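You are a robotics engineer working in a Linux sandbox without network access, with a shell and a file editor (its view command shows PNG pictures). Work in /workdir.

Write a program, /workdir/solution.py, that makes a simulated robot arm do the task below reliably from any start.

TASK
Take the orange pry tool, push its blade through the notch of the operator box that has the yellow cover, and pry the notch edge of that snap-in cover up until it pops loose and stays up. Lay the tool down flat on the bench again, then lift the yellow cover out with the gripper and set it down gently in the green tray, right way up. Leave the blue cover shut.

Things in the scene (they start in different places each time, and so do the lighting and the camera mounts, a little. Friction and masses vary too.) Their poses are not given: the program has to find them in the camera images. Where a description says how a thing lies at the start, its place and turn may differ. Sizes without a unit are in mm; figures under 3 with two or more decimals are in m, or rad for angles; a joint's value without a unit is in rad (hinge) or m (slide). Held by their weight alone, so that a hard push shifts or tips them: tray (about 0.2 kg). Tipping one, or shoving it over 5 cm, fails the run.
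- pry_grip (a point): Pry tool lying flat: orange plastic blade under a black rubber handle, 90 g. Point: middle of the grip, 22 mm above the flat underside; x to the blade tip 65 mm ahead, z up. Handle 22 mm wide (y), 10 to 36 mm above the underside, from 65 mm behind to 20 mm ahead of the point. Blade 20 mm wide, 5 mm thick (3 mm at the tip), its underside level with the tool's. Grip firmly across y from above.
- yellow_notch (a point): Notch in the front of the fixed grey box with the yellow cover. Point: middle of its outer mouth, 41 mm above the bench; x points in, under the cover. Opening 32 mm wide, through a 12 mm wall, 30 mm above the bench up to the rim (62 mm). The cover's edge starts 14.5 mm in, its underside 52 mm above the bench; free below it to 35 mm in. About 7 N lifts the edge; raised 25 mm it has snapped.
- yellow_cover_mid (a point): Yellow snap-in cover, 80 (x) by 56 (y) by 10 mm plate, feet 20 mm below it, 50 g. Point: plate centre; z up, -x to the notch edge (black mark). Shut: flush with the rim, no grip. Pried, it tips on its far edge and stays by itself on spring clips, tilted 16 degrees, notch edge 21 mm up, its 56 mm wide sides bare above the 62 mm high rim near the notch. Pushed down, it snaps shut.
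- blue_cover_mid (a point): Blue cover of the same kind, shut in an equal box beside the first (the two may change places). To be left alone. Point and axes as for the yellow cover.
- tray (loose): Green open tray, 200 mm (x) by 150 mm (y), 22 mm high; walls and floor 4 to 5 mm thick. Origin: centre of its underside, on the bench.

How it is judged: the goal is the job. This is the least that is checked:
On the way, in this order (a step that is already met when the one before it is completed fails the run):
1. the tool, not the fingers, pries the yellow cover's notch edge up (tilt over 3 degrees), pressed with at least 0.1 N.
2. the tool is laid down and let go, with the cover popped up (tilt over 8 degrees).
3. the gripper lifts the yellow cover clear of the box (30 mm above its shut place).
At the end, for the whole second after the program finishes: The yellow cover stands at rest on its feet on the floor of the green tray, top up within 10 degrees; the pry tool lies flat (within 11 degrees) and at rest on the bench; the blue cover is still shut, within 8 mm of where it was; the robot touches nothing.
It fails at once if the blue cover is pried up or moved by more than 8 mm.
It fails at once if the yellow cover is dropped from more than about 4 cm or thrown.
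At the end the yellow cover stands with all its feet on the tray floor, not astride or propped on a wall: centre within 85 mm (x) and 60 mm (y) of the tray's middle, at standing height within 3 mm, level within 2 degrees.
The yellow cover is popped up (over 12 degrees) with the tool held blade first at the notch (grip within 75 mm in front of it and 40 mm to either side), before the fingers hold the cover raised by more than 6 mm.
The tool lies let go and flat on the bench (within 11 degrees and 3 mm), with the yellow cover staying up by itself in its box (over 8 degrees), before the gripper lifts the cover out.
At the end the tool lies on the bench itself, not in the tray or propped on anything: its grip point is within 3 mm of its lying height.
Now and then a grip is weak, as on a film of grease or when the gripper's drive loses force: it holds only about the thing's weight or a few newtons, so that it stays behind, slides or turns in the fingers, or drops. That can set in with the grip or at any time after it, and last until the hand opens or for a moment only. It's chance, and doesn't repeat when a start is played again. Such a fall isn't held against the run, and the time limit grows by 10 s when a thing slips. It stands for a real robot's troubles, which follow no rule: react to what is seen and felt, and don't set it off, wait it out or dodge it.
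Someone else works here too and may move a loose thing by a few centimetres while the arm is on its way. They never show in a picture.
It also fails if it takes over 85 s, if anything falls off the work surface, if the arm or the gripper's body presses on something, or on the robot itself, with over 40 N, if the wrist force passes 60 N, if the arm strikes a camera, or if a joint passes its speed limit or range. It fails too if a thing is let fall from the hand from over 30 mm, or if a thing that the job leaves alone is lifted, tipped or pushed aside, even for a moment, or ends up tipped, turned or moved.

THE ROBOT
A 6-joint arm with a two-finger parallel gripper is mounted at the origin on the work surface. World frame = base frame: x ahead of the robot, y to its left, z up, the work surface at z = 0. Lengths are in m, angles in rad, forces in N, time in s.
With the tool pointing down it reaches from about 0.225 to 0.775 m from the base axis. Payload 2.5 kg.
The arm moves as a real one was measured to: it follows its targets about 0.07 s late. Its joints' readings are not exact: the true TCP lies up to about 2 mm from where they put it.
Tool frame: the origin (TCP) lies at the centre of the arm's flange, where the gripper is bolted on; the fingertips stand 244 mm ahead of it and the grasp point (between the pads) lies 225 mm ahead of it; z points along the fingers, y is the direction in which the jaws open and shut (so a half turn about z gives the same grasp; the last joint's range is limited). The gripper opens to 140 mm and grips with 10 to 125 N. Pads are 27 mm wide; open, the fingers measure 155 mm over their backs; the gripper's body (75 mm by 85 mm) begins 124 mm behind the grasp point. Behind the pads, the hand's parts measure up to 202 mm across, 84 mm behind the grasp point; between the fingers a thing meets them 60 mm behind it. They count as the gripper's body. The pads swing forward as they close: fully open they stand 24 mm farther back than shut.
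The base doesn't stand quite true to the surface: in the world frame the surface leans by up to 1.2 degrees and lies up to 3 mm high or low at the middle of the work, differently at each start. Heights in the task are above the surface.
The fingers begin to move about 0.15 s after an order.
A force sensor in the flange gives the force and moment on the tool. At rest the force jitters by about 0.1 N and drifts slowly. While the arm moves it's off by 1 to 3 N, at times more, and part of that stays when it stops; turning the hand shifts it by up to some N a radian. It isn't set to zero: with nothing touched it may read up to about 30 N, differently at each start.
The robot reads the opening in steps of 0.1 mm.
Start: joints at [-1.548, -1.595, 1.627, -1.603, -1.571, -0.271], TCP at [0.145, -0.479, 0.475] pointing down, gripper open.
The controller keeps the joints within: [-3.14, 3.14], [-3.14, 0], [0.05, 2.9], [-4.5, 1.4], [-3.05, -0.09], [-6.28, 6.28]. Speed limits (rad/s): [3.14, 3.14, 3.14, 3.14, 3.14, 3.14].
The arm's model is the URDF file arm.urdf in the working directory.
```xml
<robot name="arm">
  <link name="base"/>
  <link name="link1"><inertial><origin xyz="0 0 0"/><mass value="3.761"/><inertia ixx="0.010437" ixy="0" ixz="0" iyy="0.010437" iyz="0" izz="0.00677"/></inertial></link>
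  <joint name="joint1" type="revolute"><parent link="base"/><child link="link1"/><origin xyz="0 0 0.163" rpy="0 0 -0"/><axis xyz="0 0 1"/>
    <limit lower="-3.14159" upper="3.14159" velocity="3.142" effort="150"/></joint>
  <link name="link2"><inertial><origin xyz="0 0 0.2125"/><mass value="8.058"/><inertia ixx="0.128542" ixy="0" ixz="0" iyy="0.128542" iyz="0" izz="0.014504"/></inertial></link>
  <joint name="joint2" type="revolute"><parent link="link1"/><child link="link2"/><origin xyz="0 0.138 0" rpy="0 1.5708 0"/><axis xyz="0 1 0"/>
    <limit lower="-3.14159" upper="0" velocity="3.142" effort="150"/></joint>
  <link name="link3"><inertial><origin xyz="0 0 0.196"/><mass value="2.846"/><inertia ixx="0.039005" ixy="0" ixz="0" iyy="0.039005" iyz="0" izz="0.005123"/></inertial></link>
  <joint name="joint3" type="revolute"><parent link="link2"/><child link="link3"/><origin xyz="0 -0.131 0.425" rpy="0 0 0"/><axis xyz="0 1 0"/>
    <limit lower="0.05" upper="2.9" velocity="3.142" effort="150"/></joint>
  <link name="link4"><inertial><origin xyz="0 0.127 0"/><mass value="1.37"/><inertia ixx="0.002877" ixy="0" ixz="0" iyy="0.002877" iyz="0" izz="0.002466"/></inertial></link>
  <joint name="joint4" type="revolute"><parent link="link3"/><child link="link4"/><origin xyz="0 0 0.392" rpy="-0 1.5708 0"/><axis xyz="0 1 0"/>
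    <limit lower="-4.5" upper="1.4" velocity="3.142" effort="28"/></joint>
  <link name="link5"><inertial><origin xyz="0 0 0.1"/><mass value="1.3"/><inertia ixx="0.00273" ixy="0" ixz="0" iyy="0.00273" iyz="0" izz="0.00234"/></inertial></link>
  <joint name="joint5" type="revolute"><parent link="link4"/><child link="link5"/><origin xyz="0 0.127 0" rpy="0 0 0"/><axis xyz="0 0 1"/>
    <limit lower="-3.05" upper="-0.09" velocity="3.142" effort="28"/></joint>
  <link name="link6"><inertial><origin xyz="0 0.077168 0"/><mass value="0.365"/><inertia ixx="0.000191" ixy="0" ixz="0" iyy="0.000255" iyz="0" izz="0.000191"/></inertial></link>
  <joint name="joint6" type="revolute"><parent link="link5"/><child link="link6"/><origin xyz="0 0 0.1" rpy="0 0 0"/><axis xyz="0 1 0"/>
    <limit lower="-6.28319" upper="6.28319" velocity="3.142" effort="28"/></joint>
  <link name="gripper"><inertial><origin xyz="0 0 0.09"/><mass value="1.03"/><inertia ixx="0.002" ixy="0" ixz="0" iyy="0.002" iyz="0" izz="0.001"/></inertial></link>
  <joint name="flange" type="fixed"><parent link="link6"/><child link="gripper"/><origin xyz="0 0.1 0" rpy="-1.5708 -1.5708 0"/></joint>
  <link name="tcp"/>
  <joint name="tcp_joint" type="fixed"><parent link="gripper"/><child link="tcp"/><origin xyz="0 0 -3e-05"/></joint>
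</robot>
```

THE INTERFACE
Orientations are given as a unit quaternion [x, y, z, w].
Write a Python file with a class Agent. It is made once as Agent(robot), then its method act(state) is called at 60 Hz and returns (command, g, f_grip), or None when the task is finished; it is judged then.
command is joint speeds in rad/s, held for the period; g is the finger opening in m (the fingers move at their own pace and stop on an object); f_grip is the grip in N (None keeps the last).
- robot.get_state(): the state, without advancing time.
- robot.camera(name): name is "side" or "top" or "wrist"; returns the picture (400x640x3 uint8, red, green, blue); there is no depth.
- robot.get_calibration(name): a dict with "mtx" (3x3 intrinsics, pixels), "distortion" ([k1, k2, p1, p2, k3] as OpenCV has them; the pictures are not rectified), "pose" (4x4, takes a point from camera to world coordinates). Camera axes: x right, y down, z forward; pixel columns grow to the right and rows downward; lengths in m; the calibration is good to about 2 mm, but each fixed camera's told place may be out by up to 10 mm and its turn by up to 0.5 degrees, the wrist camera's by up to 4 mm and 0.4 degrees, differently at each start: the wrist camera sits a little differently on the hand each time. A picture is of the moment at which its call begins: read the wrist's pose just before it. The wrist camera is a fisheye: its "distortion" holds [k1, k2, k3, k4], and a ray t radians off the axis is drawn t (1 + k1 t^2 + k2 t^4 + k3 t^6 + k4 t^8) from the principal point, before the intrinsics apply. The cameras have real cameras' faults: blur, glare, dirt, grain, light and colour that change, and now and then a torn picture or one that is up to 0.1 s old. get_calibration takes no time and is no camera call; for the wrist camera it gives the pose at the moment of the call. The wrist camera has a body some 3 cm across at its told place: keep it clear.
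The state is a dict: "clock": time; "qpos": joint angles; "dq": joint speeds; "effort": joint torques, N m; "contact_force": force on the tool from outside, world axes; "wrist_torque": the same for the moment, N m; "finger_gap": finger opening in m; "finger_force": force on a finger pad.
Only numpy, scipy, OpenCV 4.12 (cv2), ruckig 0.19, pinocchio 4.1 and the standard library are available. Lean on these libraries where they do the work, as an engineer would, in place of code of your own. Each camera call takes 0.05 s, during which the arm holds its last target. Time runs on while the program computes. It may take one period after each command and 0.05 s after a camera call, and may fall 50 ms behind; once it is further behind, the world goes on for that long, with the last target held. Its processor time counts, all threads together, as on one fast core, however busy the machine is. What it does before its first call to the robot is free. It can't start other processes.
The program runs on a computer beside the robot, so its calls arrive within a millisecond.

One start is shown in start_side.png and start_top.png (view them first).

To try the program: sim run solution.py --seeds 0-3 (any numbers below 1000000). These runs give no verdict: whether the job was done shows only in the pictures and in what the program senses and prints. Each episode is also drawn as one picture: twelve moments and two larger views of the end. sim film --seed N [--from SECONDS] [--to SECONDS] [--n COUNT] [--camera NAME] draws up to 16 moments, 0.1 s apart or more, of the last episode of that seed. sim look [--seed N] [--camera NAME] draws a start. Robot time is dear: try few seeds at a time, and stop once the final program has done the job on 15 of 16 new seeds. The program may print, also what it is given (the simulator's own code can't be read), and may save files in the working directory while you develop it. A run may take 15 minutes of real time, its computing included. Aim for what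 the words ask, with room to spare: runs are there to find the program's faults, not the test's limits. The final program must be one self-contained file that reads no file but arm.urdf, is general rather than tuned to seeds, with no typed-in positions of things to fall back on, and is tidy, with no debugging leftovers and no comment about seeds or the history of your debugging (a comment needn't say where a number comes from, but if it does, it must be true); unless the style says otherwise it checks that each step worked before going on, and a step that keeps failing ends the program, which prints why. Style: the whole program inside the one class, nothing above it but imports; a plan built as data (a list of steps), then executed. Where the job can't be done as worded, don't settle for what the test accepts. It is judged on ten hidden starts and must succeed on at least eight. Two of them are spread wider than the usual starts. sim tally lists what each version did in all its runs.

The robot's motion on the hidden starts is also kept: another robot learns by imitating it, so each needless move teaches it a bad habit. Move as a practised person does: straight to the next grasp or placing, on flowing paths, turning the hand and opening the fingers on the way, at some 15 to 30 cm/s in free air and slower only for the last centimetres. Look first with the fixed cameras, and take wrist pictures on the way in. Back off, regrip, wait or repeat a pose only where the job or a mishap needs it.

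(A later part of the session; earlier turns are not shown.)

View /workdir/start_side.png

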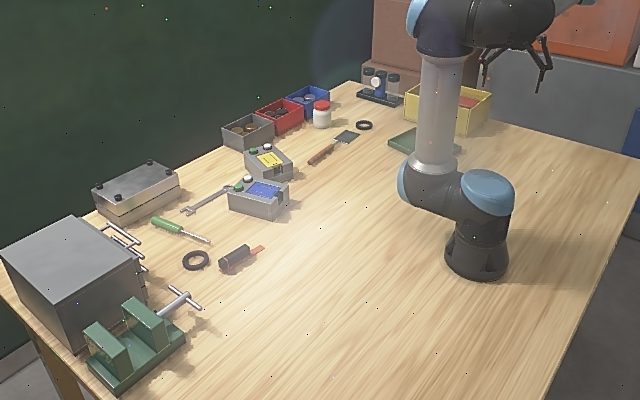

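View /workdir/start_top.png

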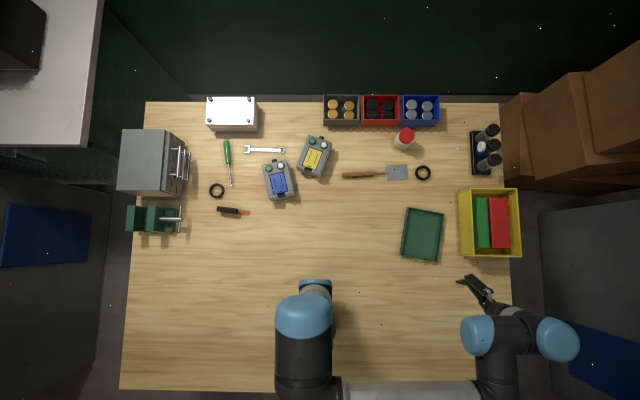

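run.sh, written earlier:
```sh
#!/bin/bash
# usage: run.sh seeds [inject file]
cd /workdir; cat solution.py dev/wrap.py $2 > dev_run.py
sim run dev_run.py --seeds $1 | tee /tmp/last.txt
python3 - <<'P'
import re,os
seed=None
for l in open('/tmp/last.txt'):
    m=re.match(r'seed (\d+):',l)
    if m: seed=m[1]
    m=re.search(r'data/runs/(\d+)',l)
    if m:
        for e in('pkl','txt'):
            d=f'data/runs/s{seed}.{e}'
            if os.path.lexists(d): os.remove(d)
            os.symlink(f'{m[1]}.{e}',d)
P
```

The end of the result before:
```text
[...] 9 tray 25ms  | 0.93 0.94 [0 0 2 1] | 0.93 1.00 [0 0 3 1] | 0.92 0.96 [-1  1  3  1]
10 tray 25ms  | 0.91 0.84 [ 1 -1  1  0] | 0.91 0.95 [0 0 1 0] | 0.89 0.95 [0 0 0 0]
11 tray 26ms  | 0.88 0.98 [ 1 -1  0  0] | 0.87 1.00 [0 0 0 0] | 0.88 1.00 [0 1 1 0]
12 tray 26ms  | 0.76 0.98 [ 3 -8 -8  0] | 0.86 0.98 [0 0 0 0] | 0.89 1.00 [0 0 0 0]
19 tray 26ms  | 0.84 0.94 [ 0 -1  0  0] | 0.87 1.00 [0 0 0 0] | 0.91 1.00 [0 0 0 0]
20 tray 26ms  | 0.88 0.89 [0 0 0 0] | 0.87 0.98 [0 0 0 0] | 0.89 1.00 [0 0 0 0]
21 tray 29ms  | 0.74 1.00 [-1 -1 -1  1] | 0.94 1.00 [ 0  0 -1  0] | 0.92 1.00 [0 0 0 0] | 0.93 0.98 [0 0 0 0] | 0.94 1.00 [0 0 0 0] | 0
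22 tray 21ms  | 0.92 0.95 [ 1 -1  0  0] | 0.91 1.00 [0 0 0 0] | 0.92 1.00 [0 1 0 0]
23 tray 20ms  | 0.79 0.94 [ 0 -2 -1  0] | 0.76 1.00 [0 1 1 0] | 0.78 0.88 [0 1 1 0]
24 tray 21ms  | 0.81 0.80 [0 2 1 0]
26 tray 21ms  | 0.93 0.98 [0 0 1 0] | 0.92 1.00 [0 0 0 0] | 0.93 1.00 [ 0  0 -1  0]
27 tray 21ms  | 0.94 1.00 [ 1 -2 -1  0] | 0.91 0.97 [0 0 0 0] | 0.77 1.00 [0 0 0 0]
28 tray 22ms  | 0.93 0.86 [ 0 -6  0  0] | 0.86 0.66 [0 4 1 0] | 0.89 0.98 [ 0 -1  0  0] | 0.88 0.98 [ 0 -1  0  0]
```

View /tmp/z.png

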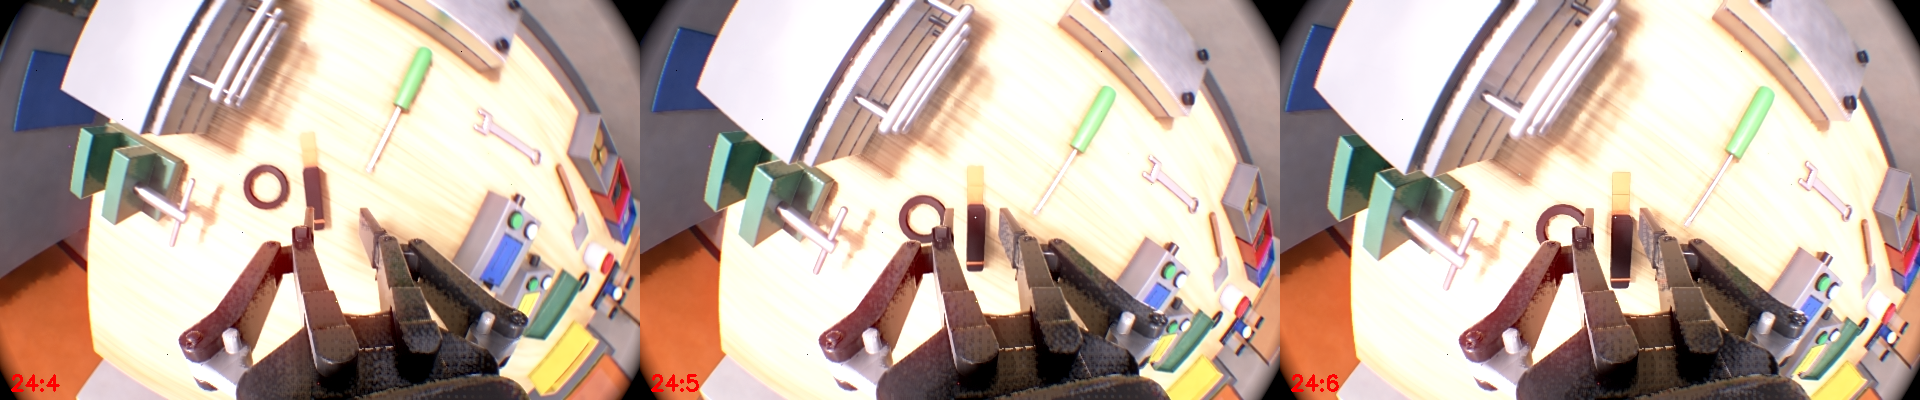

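```bash
cd /workdir && wc solution.py && sed -n 1,520p solution.py
```

```bash
cd /workdir && sed -n 520,1100p solution.py
```

```bash
cd /workdir && cat dev/run.sh dev/wrap.py dev/mkinj.py dev/ed.py; ls dev; sim tally | tail -30
```

```text
 1009  6622 56753 solution.py
from collections import Counter, deque
from itertools import product
from types import SimpleNamespace

import cv2
import numpy as np
import pinocchio as pin
import ruckig
from scipy.ndimage import gaussian_filter1d
from scipy.spatial.transform import Rotation


class Agent:
    """Pries the yellow cover up with the tool, lays the tool down and puts the cover in the tray.

    Poses are 4x4 matrices in m. The hand's frame sits at the grasp point, with x towards the
    wrist camera, y along the jaws' travel and z up the fingers. A box's frame sits on the bench
    below the mouth of its notch. Steps are generators that yield once per control period and
    raise RuntimeError when their check fails.
    """

    DT = 1 / 60
    TRIES = 5
    FAST, NEAR, TOUCH = .28, .09, .014                 # m/s
    METRIC = np.array([1, 1, 1, .15, .15, .15])        # path length per m and per rad
    WIDTH = dict(tool=.022, cover=.056)
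    OPENING = dict(tool=.04, cover=.071)
    GRIP = dict(tool=100., cover=40.)
    PROFILE = dict(tool=[(.065, -.022)], cover=[(.03, -.025), (.04, -.005)])    # lower corners: +-x, z

    WOOD, GREY, DARK = (205, 180, 135), (135, 138, 140), (35, 35, 38)
    ORANGE, YELLOW, BLUE, GREEN = (215, 115, 65), (220, 200, 75), (70, 90, 185), (60, 105, 80)
    OPPONENT = np.float32([[.17, .17, .17], [1.4, -1.4, 0], [.4, .4, -.8]])

    def __init__(self, robot):
        cv2.setNumThreads(1)
        self.robot = robot
        self.arm = pin.buildModelFromUrdf("arm.urdf")
        self.arm_data = self.arm.createData()
        self.tcp_id = self.arm.getFrameId("tcp")
        self.tcp_in_hand = self._pose(z=.225, roll=np.pi)
        self.models = self._build_models()

        self.state = self.joints = self.target = self.mount = None
        self.forces = deque(maxlen=12)
        self.gap, self.grip = .14, self.GRIP["tool"]
        self.at, self.clutter, self.tool_home = {}, None, None
        self.held, self.in_hand, self.in_hand_seen = None, None, None
        self.slipped, self.doubted = False, False
        self.lost, self.fallen, self.searches = None, None, 0
        self.cover_shut, self.tool_flat, self.cover_placed, self.finished = True, True, False, False

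        self.plan = [SimpleNamespace(name=name, run=run, due=due) for name, run, due in (
            ("find the things", self._survey, lambda: not self.at),
            ("look for what is missing", self._find_lost, lambda: self.lost),
            ("pick up the tool", self._pick_tool,
             lambda: not self.held and (self.cover_shut or not self.tool_flat)),
            ("pry the cover up", self._pry, lambda: self.held == "tool" and self.cover_shut and not self.slipped),
            ("lay the tool down", self._lay_tool, lambda: self.held == "tool"),
            ("pick up the cover", self._pick_cover, lambda: not self.held and not self.cover_placed),
            ("set the cover in the tray", self._place_cover, lambda: self.held == "cover"),
            ("draw back and check", self._draw_back, lambda: not self.finished))]
        self.runner = self._execute()

    def act(self, state):
        self.state = state
        hand = self._hand(state["qpos"])
        if self.joints is None:
            self.joints, self.target = np.array(state["qpos"]), self._coords(hand)
        self.forces.append(hand[:3, :3].T @ state["contact_force"])
        if next(self.runner, "end") == "end":
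            return None
        speeds = (self._solve(self._pose(*self.target)) - self.joints) / self.DT
        speeds /= max(1, np.abs(speeds).max() / 2.9)
        self.joints = self.joints + speeds * self.DT
        return speeds, self.gap, self.grip

    def _execute(self):
        """Runs the first step of the plan that is due, until none is or one keeps failing."""
        tries, reason = Counter(), None
        while step := next((s for s in self.plan if s.due()), None):
            tries[step.name] += 1
            if tries[step.name] > self.TRIES:
                print(f"Giving up: {self.TRIES} tries to {step.name} were not enough; last, {reason}.")
                return
            if overturned := [name for name, pose in self.at.items() if pose[2, 2] < .5]:
                print(f"Giving up: the {overturned[0]} has fallen over, and this program cannot right it.")
                return
            try:
                yield from step.run()
            except RuntimeError as trouble:
                reason = trouble
                print(f"Could not {step.name}: {reason}.")
        print("Done: the cover stands in the tray and the tool lies on the bench.")

    # ------------------------------------------------------------------ steps

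    def _survey(self):
        """Finds everything with the fixed cameras and calibrates the wrist camera on the pads."""
        yield
        self._calibrate_wrist()
        top, side = self._fixed_view("top", 2), self._fixed_view("side", 1)
        self.at = {name: self._find_on_bench(name, views) for name, views in (
            ("tool", (top, side)), ("yellow", (top,)), ("blue", (top,)), ("tray", (top,)))}
        self.at["cover"], self.tool_home = self._seated(0), self.at["tool"]
        self.clutter = self._map_clutter(top)

    def _pick_tool(self):
        """Grips the handle; for a steep entry the hand leans back, so that it has to tip less later."""
        tilt = self._coords(self.at["tool"])[4]
        pitch = np.clip(tilt - max(0, self._entry_pitch() - .3), -.5, .5)
        grasp = self._pose(z=.009, pitch=pitch - tilt)
        yield from self._pick("tool", grasp, rise=.135, corner=.08, looks=(.16, .095, .052), gate=.028)
        self.tool_flat = False

    def _pry(self):
        """Carries the tool to the notch, slides the blade under the cover's edge and raises it."""
        pitch = self._entry_pitch()
        low, high = .0395 - .009 * np.tan(pitch), .072 - .005 * np.tan(pitch)

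        def hand_for(height, back=0):
            tip = self.at["yellow"] @ self._pose(.027, 0, height, 0, pitch) @ self._pose(-back)
            return tip @ np.linalg.inv(self.in_hand @ self._pose(.065, 0, -.022))

        def watch(view):
            sound = self._check_held(view)
            return self._track("yellow", view, fixes) and sound

        fixes = []
        legs = [*self._cross(self._out_of_notch(), hand_for(low, .07), .128, .03, .05),
                self._leg(hand_for(low, .062), .16, .025),
                self._leg(hand_for(low, .035), .11, .005),
                self._leg(hand_for(low), .06, .005, 10),
                self._leg(hand_for(high), .045, 0, 25)]
        try:
            yield from self._travel(legs, lambda: hand_for(high), watch,
                                    looks=high - low + np.array([.19, .115, .068]), gate=high - low + .033)
            yield from self._wait(.05)
            self._check_cover_tilt(self._wrist_view())
            if self.cover_shut:
                raise RuntimeError("the cover did not come up")
        except RuntimeError:
            self.slipped = True
            raise

    def _lay_tool(self):
        """Draws the blade out of the notch and lays the tool on the nearest free patch of bench."""
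        legs = self._out_of_notch()
        if self.slipped:
            if legs:
                yield from self._travel(legs)
            self._gauge_held()
            legs = []
        tool = self._end_of(legs) @ self.in_hand
        spot = self._free_spot(tool)
        swept = np.linspace(tool[:2, 3], spot[:2, 3], 20)[:, None] + np.outer([-.065, -.03, 0, .03], tool[:2, 0])
        blocked = self._room(swept.reshape(-1, 2), ("yellow", "blue")).min() < .025

        def watch(view):
            if not self.cover_shut and self._check_cover_tilt(view) and self.cover_shut:
                raise RuntimeError("the cover fell shut again")
            return self._check_held(view)

        yield from self._set_down("tool", lambda: spot, legs, .128 if blocked else 0, watch, (.085,))
        self.tool_flat = True

    def _pick_cover(self):
        """Grips the cover by its higher end, or where else the fingertips find most room."""
        cover = self.at["cover"]
        _, _, _, yaw, tilt, roll = self._coords(cover)
        tips = np.array(list(product((-.014, 0, .014), (-.043, -.03, .03, .043), [-.017])))
        choices = []
        for x in (-.026, 0, .026):
            hand = self._pose(*self._apply(cover, np.array([x, 0, .0085])), yaw,
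                              tilt - np.clip(tilt, -.3, .3), np.clip(roll, -.15, .15))
            points = self._apply(hand, tips)
            rise = max(0, (self._floor(points[:, :2], ("tool", "tray")) + .003 - points[:, 2]).max())
            choices.append((rise + .02 * abs(x) + .5 * x * np.sin(tilt), self._pose(z=rise) @ hand))
        grasp = np.linalg.inv(cover) @ min(choices, key=lambda c: c[0])[1]
        yield from self._pick("cover", grasp, rise=.05, corner=.035, looks=(.11, .055), gate=.025)

    def _place_cover(self):
        def spot():
            return self._pose(*self.at["tray"][:3, 3] + (0, 0, .029), yaw) @ self._pose(.006)

        def watch(view):
            sound = self._check_held(view)
            return self._track("tray", view, fixes) and sound

        if self.slipped:
            self._gauge_held()
        fixes, yaw = [], self.target[3]
        yield from self._set_down("cover", spot, [], .148, watch, (.15, .07))
        self.cover_placed = True

    def _draw_back(self):
        if self.target[2] < .1:
            yield from self._travel([self._leg(self._pose(z=.035) @ self._end_of([]), .2, .02),
                                     self._leg(self._pose(*self.target[:3] + (0, 0, .08), self.target[3]), .2)])
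        self.cover_placed = False
        self._check_lies("cover", self._wrist_view())
        if not self._in_tray(self.at["cover"]):
            self.lost = "cover"
            raise RuntimeError("the cover does not stand clear of the tray's walls")
        self.cover_placed = self.finished = True

    def _find_lost(self):
        """Looks for the thing that was dropped or missed, from where the hand is and if need be from above.

        A cover that is not back in its seat may lie at any height and tilt, which takes two views to tell.
        """
        name = self.lost
        self.searches += 1
        self.gap = max(self.OPENING[name], self.state["finger_gap"])
        yield from self._wait(.2)
        yield from self._fingers_still()
        if self.target[2] < .12:
            yield from self._travel([self._leg(self._raised(self._end_of([]), .13), .16)])
        views = [self._wrist_view()]
        score, pose = self._find_fallen(name, views)
        if score < .95 or name == "cover" and not self._in_seat(pose, .28):
            if score > .75:
                self.at[name] = pose if pose[2, 2] > .5 else self._pose(*pose[:3, 3])
            elif self.searches > 1:
                self.at[name] = self._find_on_bench(name, (self._fixed_view("top", 2), self._fixed_view("side", 1)))
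            side = np.copysign(.03, (np.linalg.inv(views[0].hand) @ self.at[name])[1, 3])
            above = self._pose(*self.at[name][:2, 3], .16, self.target[3]) @ self._pose(-.035, side)
            yield from self._travel([self._leg(above, self.FAST)])
            yield from self._wait(.1)
            score, pose = self._find_fallen(name, [*(views if score > .75 else []), self._wrist_view()])
        if score < .95:
            raise RuntimeError(f"the {name} is not seen lying in any way it could be picked up")
        self.at[name], self.lost, self.fallen, self.searches = pose, None, name, 0
        height = pose[2, 3] - self.at["yellow"][2, 3]
        if name == "tool":
            self.tool_flat = pose[2, 2] > .995 and height < .034 and self._room(pose[None, :2, 3], ["tray"])[0] > 0
        else:
            self.cover_shut, self.cover_placed = self._in_seat(pose, 0), self._in_tray(pose)
            if self._in_seat(pose, .28):
                self.at[name] = self._seated(.28)

    # ------------------------------------------------------------------ handling

    def _pick(self, name, grasp, rise, corner, looks, gate):
        """Comes down on a thing while following it with the wrist camera, and grips it."""
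        def aim():
            return self.at[name] @ grasp

        fixes, goal = [], aim()
        height = .135 if np.linalg.norm(goal[:2, 3] - self.target[:2]) > .04 else 0
        rise = rise if height else np.clip(self.target[2] - goal[2, 3], .06, rise)
        legs = [*self._cross([], self._pose(z=rise) @ goal, height, .06, corner),
                self._leg(self._pose(z=gate) @ goal, .16, .005),
                self._leg(self._pose(z=.006) @ goal, .03 if self.fallen == name else .07, 0, 8),
                self._leg(goal, .03, 0, 6)]
        self.lost = name
        if (yield from self._travel(legs, aim, lambda view: self._track(name, view, fixes), looks, gate,
                                    opening=self.OPENING[name], to_touch=True)):
            if self.target[2] > aim()[2, 3] + .005:
                raise RuntimeError("the fingers met something on the way down")
            yield from self._travel([self._leg(self._pose(z=.003) @ self._end_of([]), self.NEAR)])
        self.gap, self.grip = 0, self.GRIP[name]
        yield from self._wait(.2)
        yield from self._fingers_still()
        if not -.008 < self.state["finger_gap"] - self.WIDTH[name] < .003:
            raise RuntimeError(f"the fingers closed to {1000 * self.state['finger_gap']:.0f} mm")
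        self.held, self.lost, self.slipped, self.doubted = name, None, False, False
        self.in_hand = np.linalg.inv(self._end_of([])) @ self.at[name]
        self.in_hand_seen = self._fit_in_hand(self._wrist_view(), self.in_hand)[1]

    def _set_down(self, name, spot, legs, height, watch, looks):
        """Carries the held thing to its spot, lowers it until it is felt to touch, and lets go.

        A thing that has turned too far in the fingers for the hand to level it touches down on one
        edge. The grip is then eased and the hand swings down about that edge until it lies flat.
        """
        def hand_for(tilt, depth):
            return self._pose(z=-depth) @ self._propped(name, spot(), tilt) @ np.linalg.inv(self.in_hand)

        def tilt_left():
            pitch = -np.arctan2(-self.in_hand[2, 0], self.in_hand[0, 0])
            return np.clip(pitch, -.55, .35) - pitch

        def aim():
            return hand_for(tilt_left(), .008)

        goal = aim()
        height += max(0, goal[2, 3] - .04) * bool(height)
        above = self._raised(self._pose(z=.04) @ goal, self._end_of(legs)[2, 3] - .01)
        legs = [*self._cross(legs, above, height, .025, .05),
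                self._leg(self._pose(z=.035) @ goal, .18, .005),
                self._leg(self._pose(z=.013) @ goal, self.NEAR, 0, 10),
                self._leg(goal, self.TOUCH, 0, 3)]
        touched = yield from self._travel(legs, aim, watch, .008 + np.array(looks), .036, to_touch=True)
        if self.slipped or not touched or not self._check_held(self._wrist_view()):
            self._gauge_held()
            thing = self._end_of([]) @ self.in_hand
            tilt, depth = self._coords(thing)[4], .006 if touched else .012
            self.grip = 10
            yield from self._wait(.25)
            swing = [self._pose(*hand_for(part * tilt, depth * (1 - part))[:3, 3], *self.target[3:])
                     for part in (.75, .5, .25, 0)]
            yield from self._travel([self._leg(hand, .025, .01, 8) for hand in swing], to_touch=True)
            self.at[name] = spot()
        else:
            self.at[name] = self._end_of([]) @ self.in_hand
        self.held, self.gap = None, self.WIDTH[name] + .014
        yield from self._wait(.2)
        yield from self._fingers_still()
        self._check_lies(name, self._wrist_view())

    def _propped(self, name, flat, tilt):
        """A thing's pose when tipped from lying flat about whichever edge is then lowest."""
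        corners = np.array([(side * x, 0, z) for x, z in self.PROFILE[name] for side in (1, -1)])
        turned = self._apply(self._pose(pitch=tilt), corners)
        k = turned[:, 2].argmin()
        return flat @ self._pose(corners[k, 0] - turned[k, 0], 0, corners[0, 2] - turned[k, 2], 0, tilt)

    def _out_of_notch(self):
        """The leg that draws the blade back, if it is in the notch."""
        hand, box = self._end_of([]), self.at["yellow"]
        x, y, z = self._apply(np.linalg.inv(box) @ hand @ self.in_hand, np.array([.065, 0, -.022]))
        if not (-.005 < x < .05 and abs(y) < .03 and z < .085):
            return []
        back = box[:3, :3] @ (-1, 0, np.tan(self._entry_pitch())) * (x + .02)
        return [self._leg(self._pose(*back) @ hand, .12, .02)]

    def _fingers_still(self):
        gaps = deque(maxlen=4)
        for _ in range(90):
            gaps.append(self.state["finger_gap"])
            if len(gaps) == gaps.maxlen and np.ptp(gaps) < 5e-4:
                return
            yield

    def _wait(self, seconds):
        for _ in range(round(seconds / self.DT)):
            yield

    def _seated(self, tilt):
        """The cover's pose in its box, tipped about its far lower edge."""
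        return self.at["yellow"] @ self._pose(.0945, 0, .052, 0, tilt) @ self._pose(-.04, 0, .005)

    def _entry_pitch(self):
        """The least nose-down pitch at which the tool enters the notch clear of the blue box."""
        under = np.array([(x, y, 0) for x in np.arange(-.2, -.03, .005) for y in (-.016, 0, .016)])
        parts = self.models["blue"].box + (-.007, .007)
        for pitch in np.arange(0, .8, .05):
            tip = self.at["yellow"] @ self._pose(.027, 0, .0395 - .009 * np.tan(pitch), 0, pitch)
            points = self._apply(np.linalg.inv(self.at["blue"]) @ tip, under)[:, None]
            if not ((points > parts[..., 0]) & (points < parts[..., 1])).all(2).any():
                break
        return pitch

    def _floor(self, points, others=()):
        """Height of whatever is at each point of the bench: a box, or one of the `others`."""
        tops = dict(yellow=.062, blue=.062, tool=.036, tray=.022)
        floor = np.zeros(len(points))
        for name in ("yellow", "blue", *others):
            on_top = self._room(points, [name]) < 1e-6
            if name == "tray":
                on_top &= (np.abs((points - self.at[name][:2, 3]) @ self.at[name][:2, :2]) > (.092, .067)).any(1)
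            floor = np.maximum(floor, on_top * tops[name])
        return floor + self.at["yellow"][2, 3]

    def _room(self, points, names):
        """Distance on the bench from each point to the nearest of the named things."""
        room = np.full(len(points), np.inf)
        for name in names:
            local = (points - self.at[name][:2, 3]) @ self.at[name][:2, :2]
            low, high = self.models[name].box[0, :2].T
            room = np.minimum(room, np.linalg.norm(local - local.clip(low, high), axis=1))
        return room

    def _free_spot(self, tool):
        """The nearest pose on the bench with room for the tool and for the fingers beside it."""
        grid = np.arange(-.24, .25, .02)
        dx, dy, turn = np.array(list(product(grid, grid, (0, -.5, .5, -1, 1)))).T
        yaw = self.target[3] + turn
        middle, heading = tool[:2, 3] + np.c_[dx, dy], np.c_[np.cos(yaw), np.sin(yaw)]
        free = np.abs(np.linalg.norm(middle, axis=1) - .5) < .22
        for along, need in ((-.06, .032), (-.03, .04), (0, .05), (.03, .035), (.06, .024)):
            points = middle + along * heading
            cells = ((points - self.clutter.corner) / self.clutter.cell).astype(int).clip(0, len(self.clutter.room) - 1)
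            free &= self.clutter.room[cells[:, 1], cells[:, 0]] > need
            free &= (self._room(points, ("yellow", "blue")) > need) & (self._room(points, ["tray"]) > need + .035)
        if not free.any():
            return self.tool_home
        best = np.where(free, np.hypot(dx, dy) + .08 * np.abs(turn), np.inf).argmin()
        return self._pose(*middle[best], self.at["yellow"][2, 3] + .022, yaw[best])

    # ------------------------------------------------------------------ checks

    def _fit_in_hand(self, view, guess):
        """The held thing in the hand's frame. Between the pads it can only slide, or turn about y."""
        support, pose = self._fit([view], self.models[self.held], view.hand @ guess, (.004, .001, .003, .01, .05, .005))
        return support, np.linalg.inv(view.hand) @ pose

    def _note_slip(self, seen):
        """Takes on the held thing's newly seen pose if it has clearly moved, and says whether it has."""
        change = np.linalg.inv(self.in_hand_seen) @ seen
        x, _, z, _, pitch, _ = self._coords(change)
        self.note = self._coords(change)
        if abs(x) < .0025 and abs(z) < .0035 and abs(pitch) < .06:
            return False
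        self.in_hand, self.in_hand_seen = self.in_hand @ self._pose(x, 0, z, 0, pitch), seen
        return True

    def _check_held(self, view):
        """True if the held thing sits as last seen. Raises at a slip that calls for a new start."""
        support, seen = self._fit_in_hand(view, self.in_hand_seen)
        was_slipped, was_doubted = self.slipped, self.doubted
        self.doubted = support < .65
        moved = not self.doubted and self._note_slip(seen)
        self.note = (support, self.note)
        if moved or self.doubted and was_doubted:
            self.slipped = True
            if not was_slipped and (self.doubted or self.held == "tool" and self.cover_shut):
                raise RuntimeError(f"the {self.held} has shifted in the fingers")
        return not moved and (was_slipped or not self.doubted)

    def _gauge_held(self):
        """Tries every way in which the held thing may have swung and slid, and keeps the best fit."""
        view, ranked = self._wrist_view(), []
        pivot = self._pose(z=-.01)
        for turn, slide in product(np.arange(-1.4, 1.5, .2), (0, -.01)):
            guess = self._pose(z=slide) @ pivot @ self._pose(pitch=turn) @ np.linalg.inv(pivot) @ self.in_hand_seen
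            if guess[2, 2] > -.1:
                support, seen = self._fit_in_hand(view, guess)
                score = self._search(view, self.models[self.held], view.hand @ seen, 0, [0], .003)[0][0]
                ranked.append((score + support, seen))
        score, seen = max(ranked, key=lambda r: r[0])
        if score > 1.1:
            self._note_slip(seen)
        self.note = (score, seen)

    def _check_cover_tilt(self, view):
        """Notes whether the cover is shut or raised; False if the picture does not tell."""
        model = self.models["cover"]
        _, pose = self._search(view, model, self._seated(.17), .021, [0], .003)[0]
        support, pose = self._fit([view], model, pose, (.005, .005, .004, .02, .2, .01))
        self.note = (support, self._coords(np.linalg.inv(self.at["yellow"]) @ pose))
        if support > .7:
            self.cover_shut = self._coords(pose)[4] < .16
            self.at["cover"] = self._seated(0 if self.cover_shut else .28)
        return support > .7

    def _check_lies(self, name, view):
        model = self.models[name]
        _, pose = self._search(view, model, self.at[name], .018, [0], .003)[0]
        support, pose = self._fit([view], model, pose, (.005, .005, .002, .05, .05, .05))
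        self.note = (support, self._coords(np.linalg.inv(self.at[name]) @ pose))
        if support < .6 or pose[2, 2] < np.cos(.15):
            self.lost = name
            raise RuntimeError(f"the {name} is not seen lying where it was put")
        self.at[name] = self._pose(*self._coords(pose)[:4])

    def _in_seat(self, cover, tilt):
        """Whether the cover sits squarely in its box at this tilt."""
        error = self._coords(np.linalg.inv(self._seated(tilt)) @ cover)
        return (np.abs(error) < (.004, .004, .005, .05, .11, .08)).all()

    def _in_tray(self, cover):
        """Whether the cover stands upright with its whole plate inside the tray's walls."""
        corners = self._apply(np.linalg.inv(self.at["tray"]) @ cover, np.array(list(product((-.04, .04), (-.028, .028), [0]))))
        return cover[2, 2] > .995 and (np.abs(corners - (0, 0, .029)) < (.093, .068, .012)).all()

    # ------------------------------------------------------------------ motion

    @staticmethod
    def _leg(pose, speed, corner=0., force=None):
        """A straight piece of a route; `corner` rounds its end, `force` is the most it may meet."""
        return SimpleNamespace(pose=pose, speed=speed, corner=corner, force=force)

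    def _raised(self, pose, height):
        return self._pose(z=max(0, height - pose[2, 3])) @ pose

    def _end_of(self, legs):
        return legs[-1].pose if legs else self._pose(*self.target)

    def _cross(self, legs, end, height, corner_up, corner_down):
        """Adds legs that cross to above `end` at `height` or more, keeping away from the robot's base."""
        legs, start, end = list(legs), self._end_of(legs), self._raised(end, height)
        if start[2, 3] < height - .005:
            start = self._raised(start, height)
            legs.append(self._leg(start, .2, corner_up))
        a, b = start[:3, 3], end[:3, 3]
        share = -a[:2] @ (b - a)[:2] / max((b - a)[:2] @ (b - a)[:2], 1e-6)
        nearest = a + share * (b - a)
        if .15 < share < .9 and np.hypot(*nearest[:2]) < .29:
            via = np.r_[nearest[:2] * .33 / np.hypot(*nearest[:2]), nearest[2]]
            first, last = self._coords(start)[3:], self._coords(end)[3:]
            first[0] = self.target[3]
            last[0] = self._heading(last[0])
            legs.append(self._leg(self._pose(*via, *first + share * (last - first)), self.FAST, .3))
        return [*legs, self._leg(end, self.FAST, corner_down)]

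    def _heading(self, yaw):
        """The yaw within half a turn of the notch's, which keeps the last joint in its range."""
        notch = self._coords(self.at["yellow"])[3]
        return notch + (yaw - notch + np.pi) % (2 * np.pi) - np.pi

    def _trajectory(self, legs):
        """Rounds a route's corners and times it: hand coordinates and leg number for each period."""
        knots = [self.target]
        for leg in legs:
            knot = self._coords(leg.pose)
            turn = (knot[3] - knots[-1][3] + np.pi) % (2 * np.pi) - np.pi
            knot[3] = knots[-1][3] + turn if abs(turn) < .7 else self._heading(knot[3])
            knots.append(knot)
        knots = np.array(knots) * self.METRIC
        lengths = np.linalg.norm(np.diff(knots, axis=0), axis=1) + 1e-9
        ways = np.diff(knots, axis=0) / lengths[:, None]
        corners = np.array([0] + [leg.corner for leg in legs[:-1]] + [0])
        share = np.minimum(1, lengths / (corners[:-1] + corners[1:] + 1e-9))
        u = np.linspace(0, 1, 25)[1:, None]
        path, number = [knots[:1]], [0]
        for i in range(len(legs)):
            enter = knots[i + 1] - ways[i] * corners[i + 1] * share[i]
            path.append(path[-1][-1] + u * (enter - path[-1][-1]))
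```

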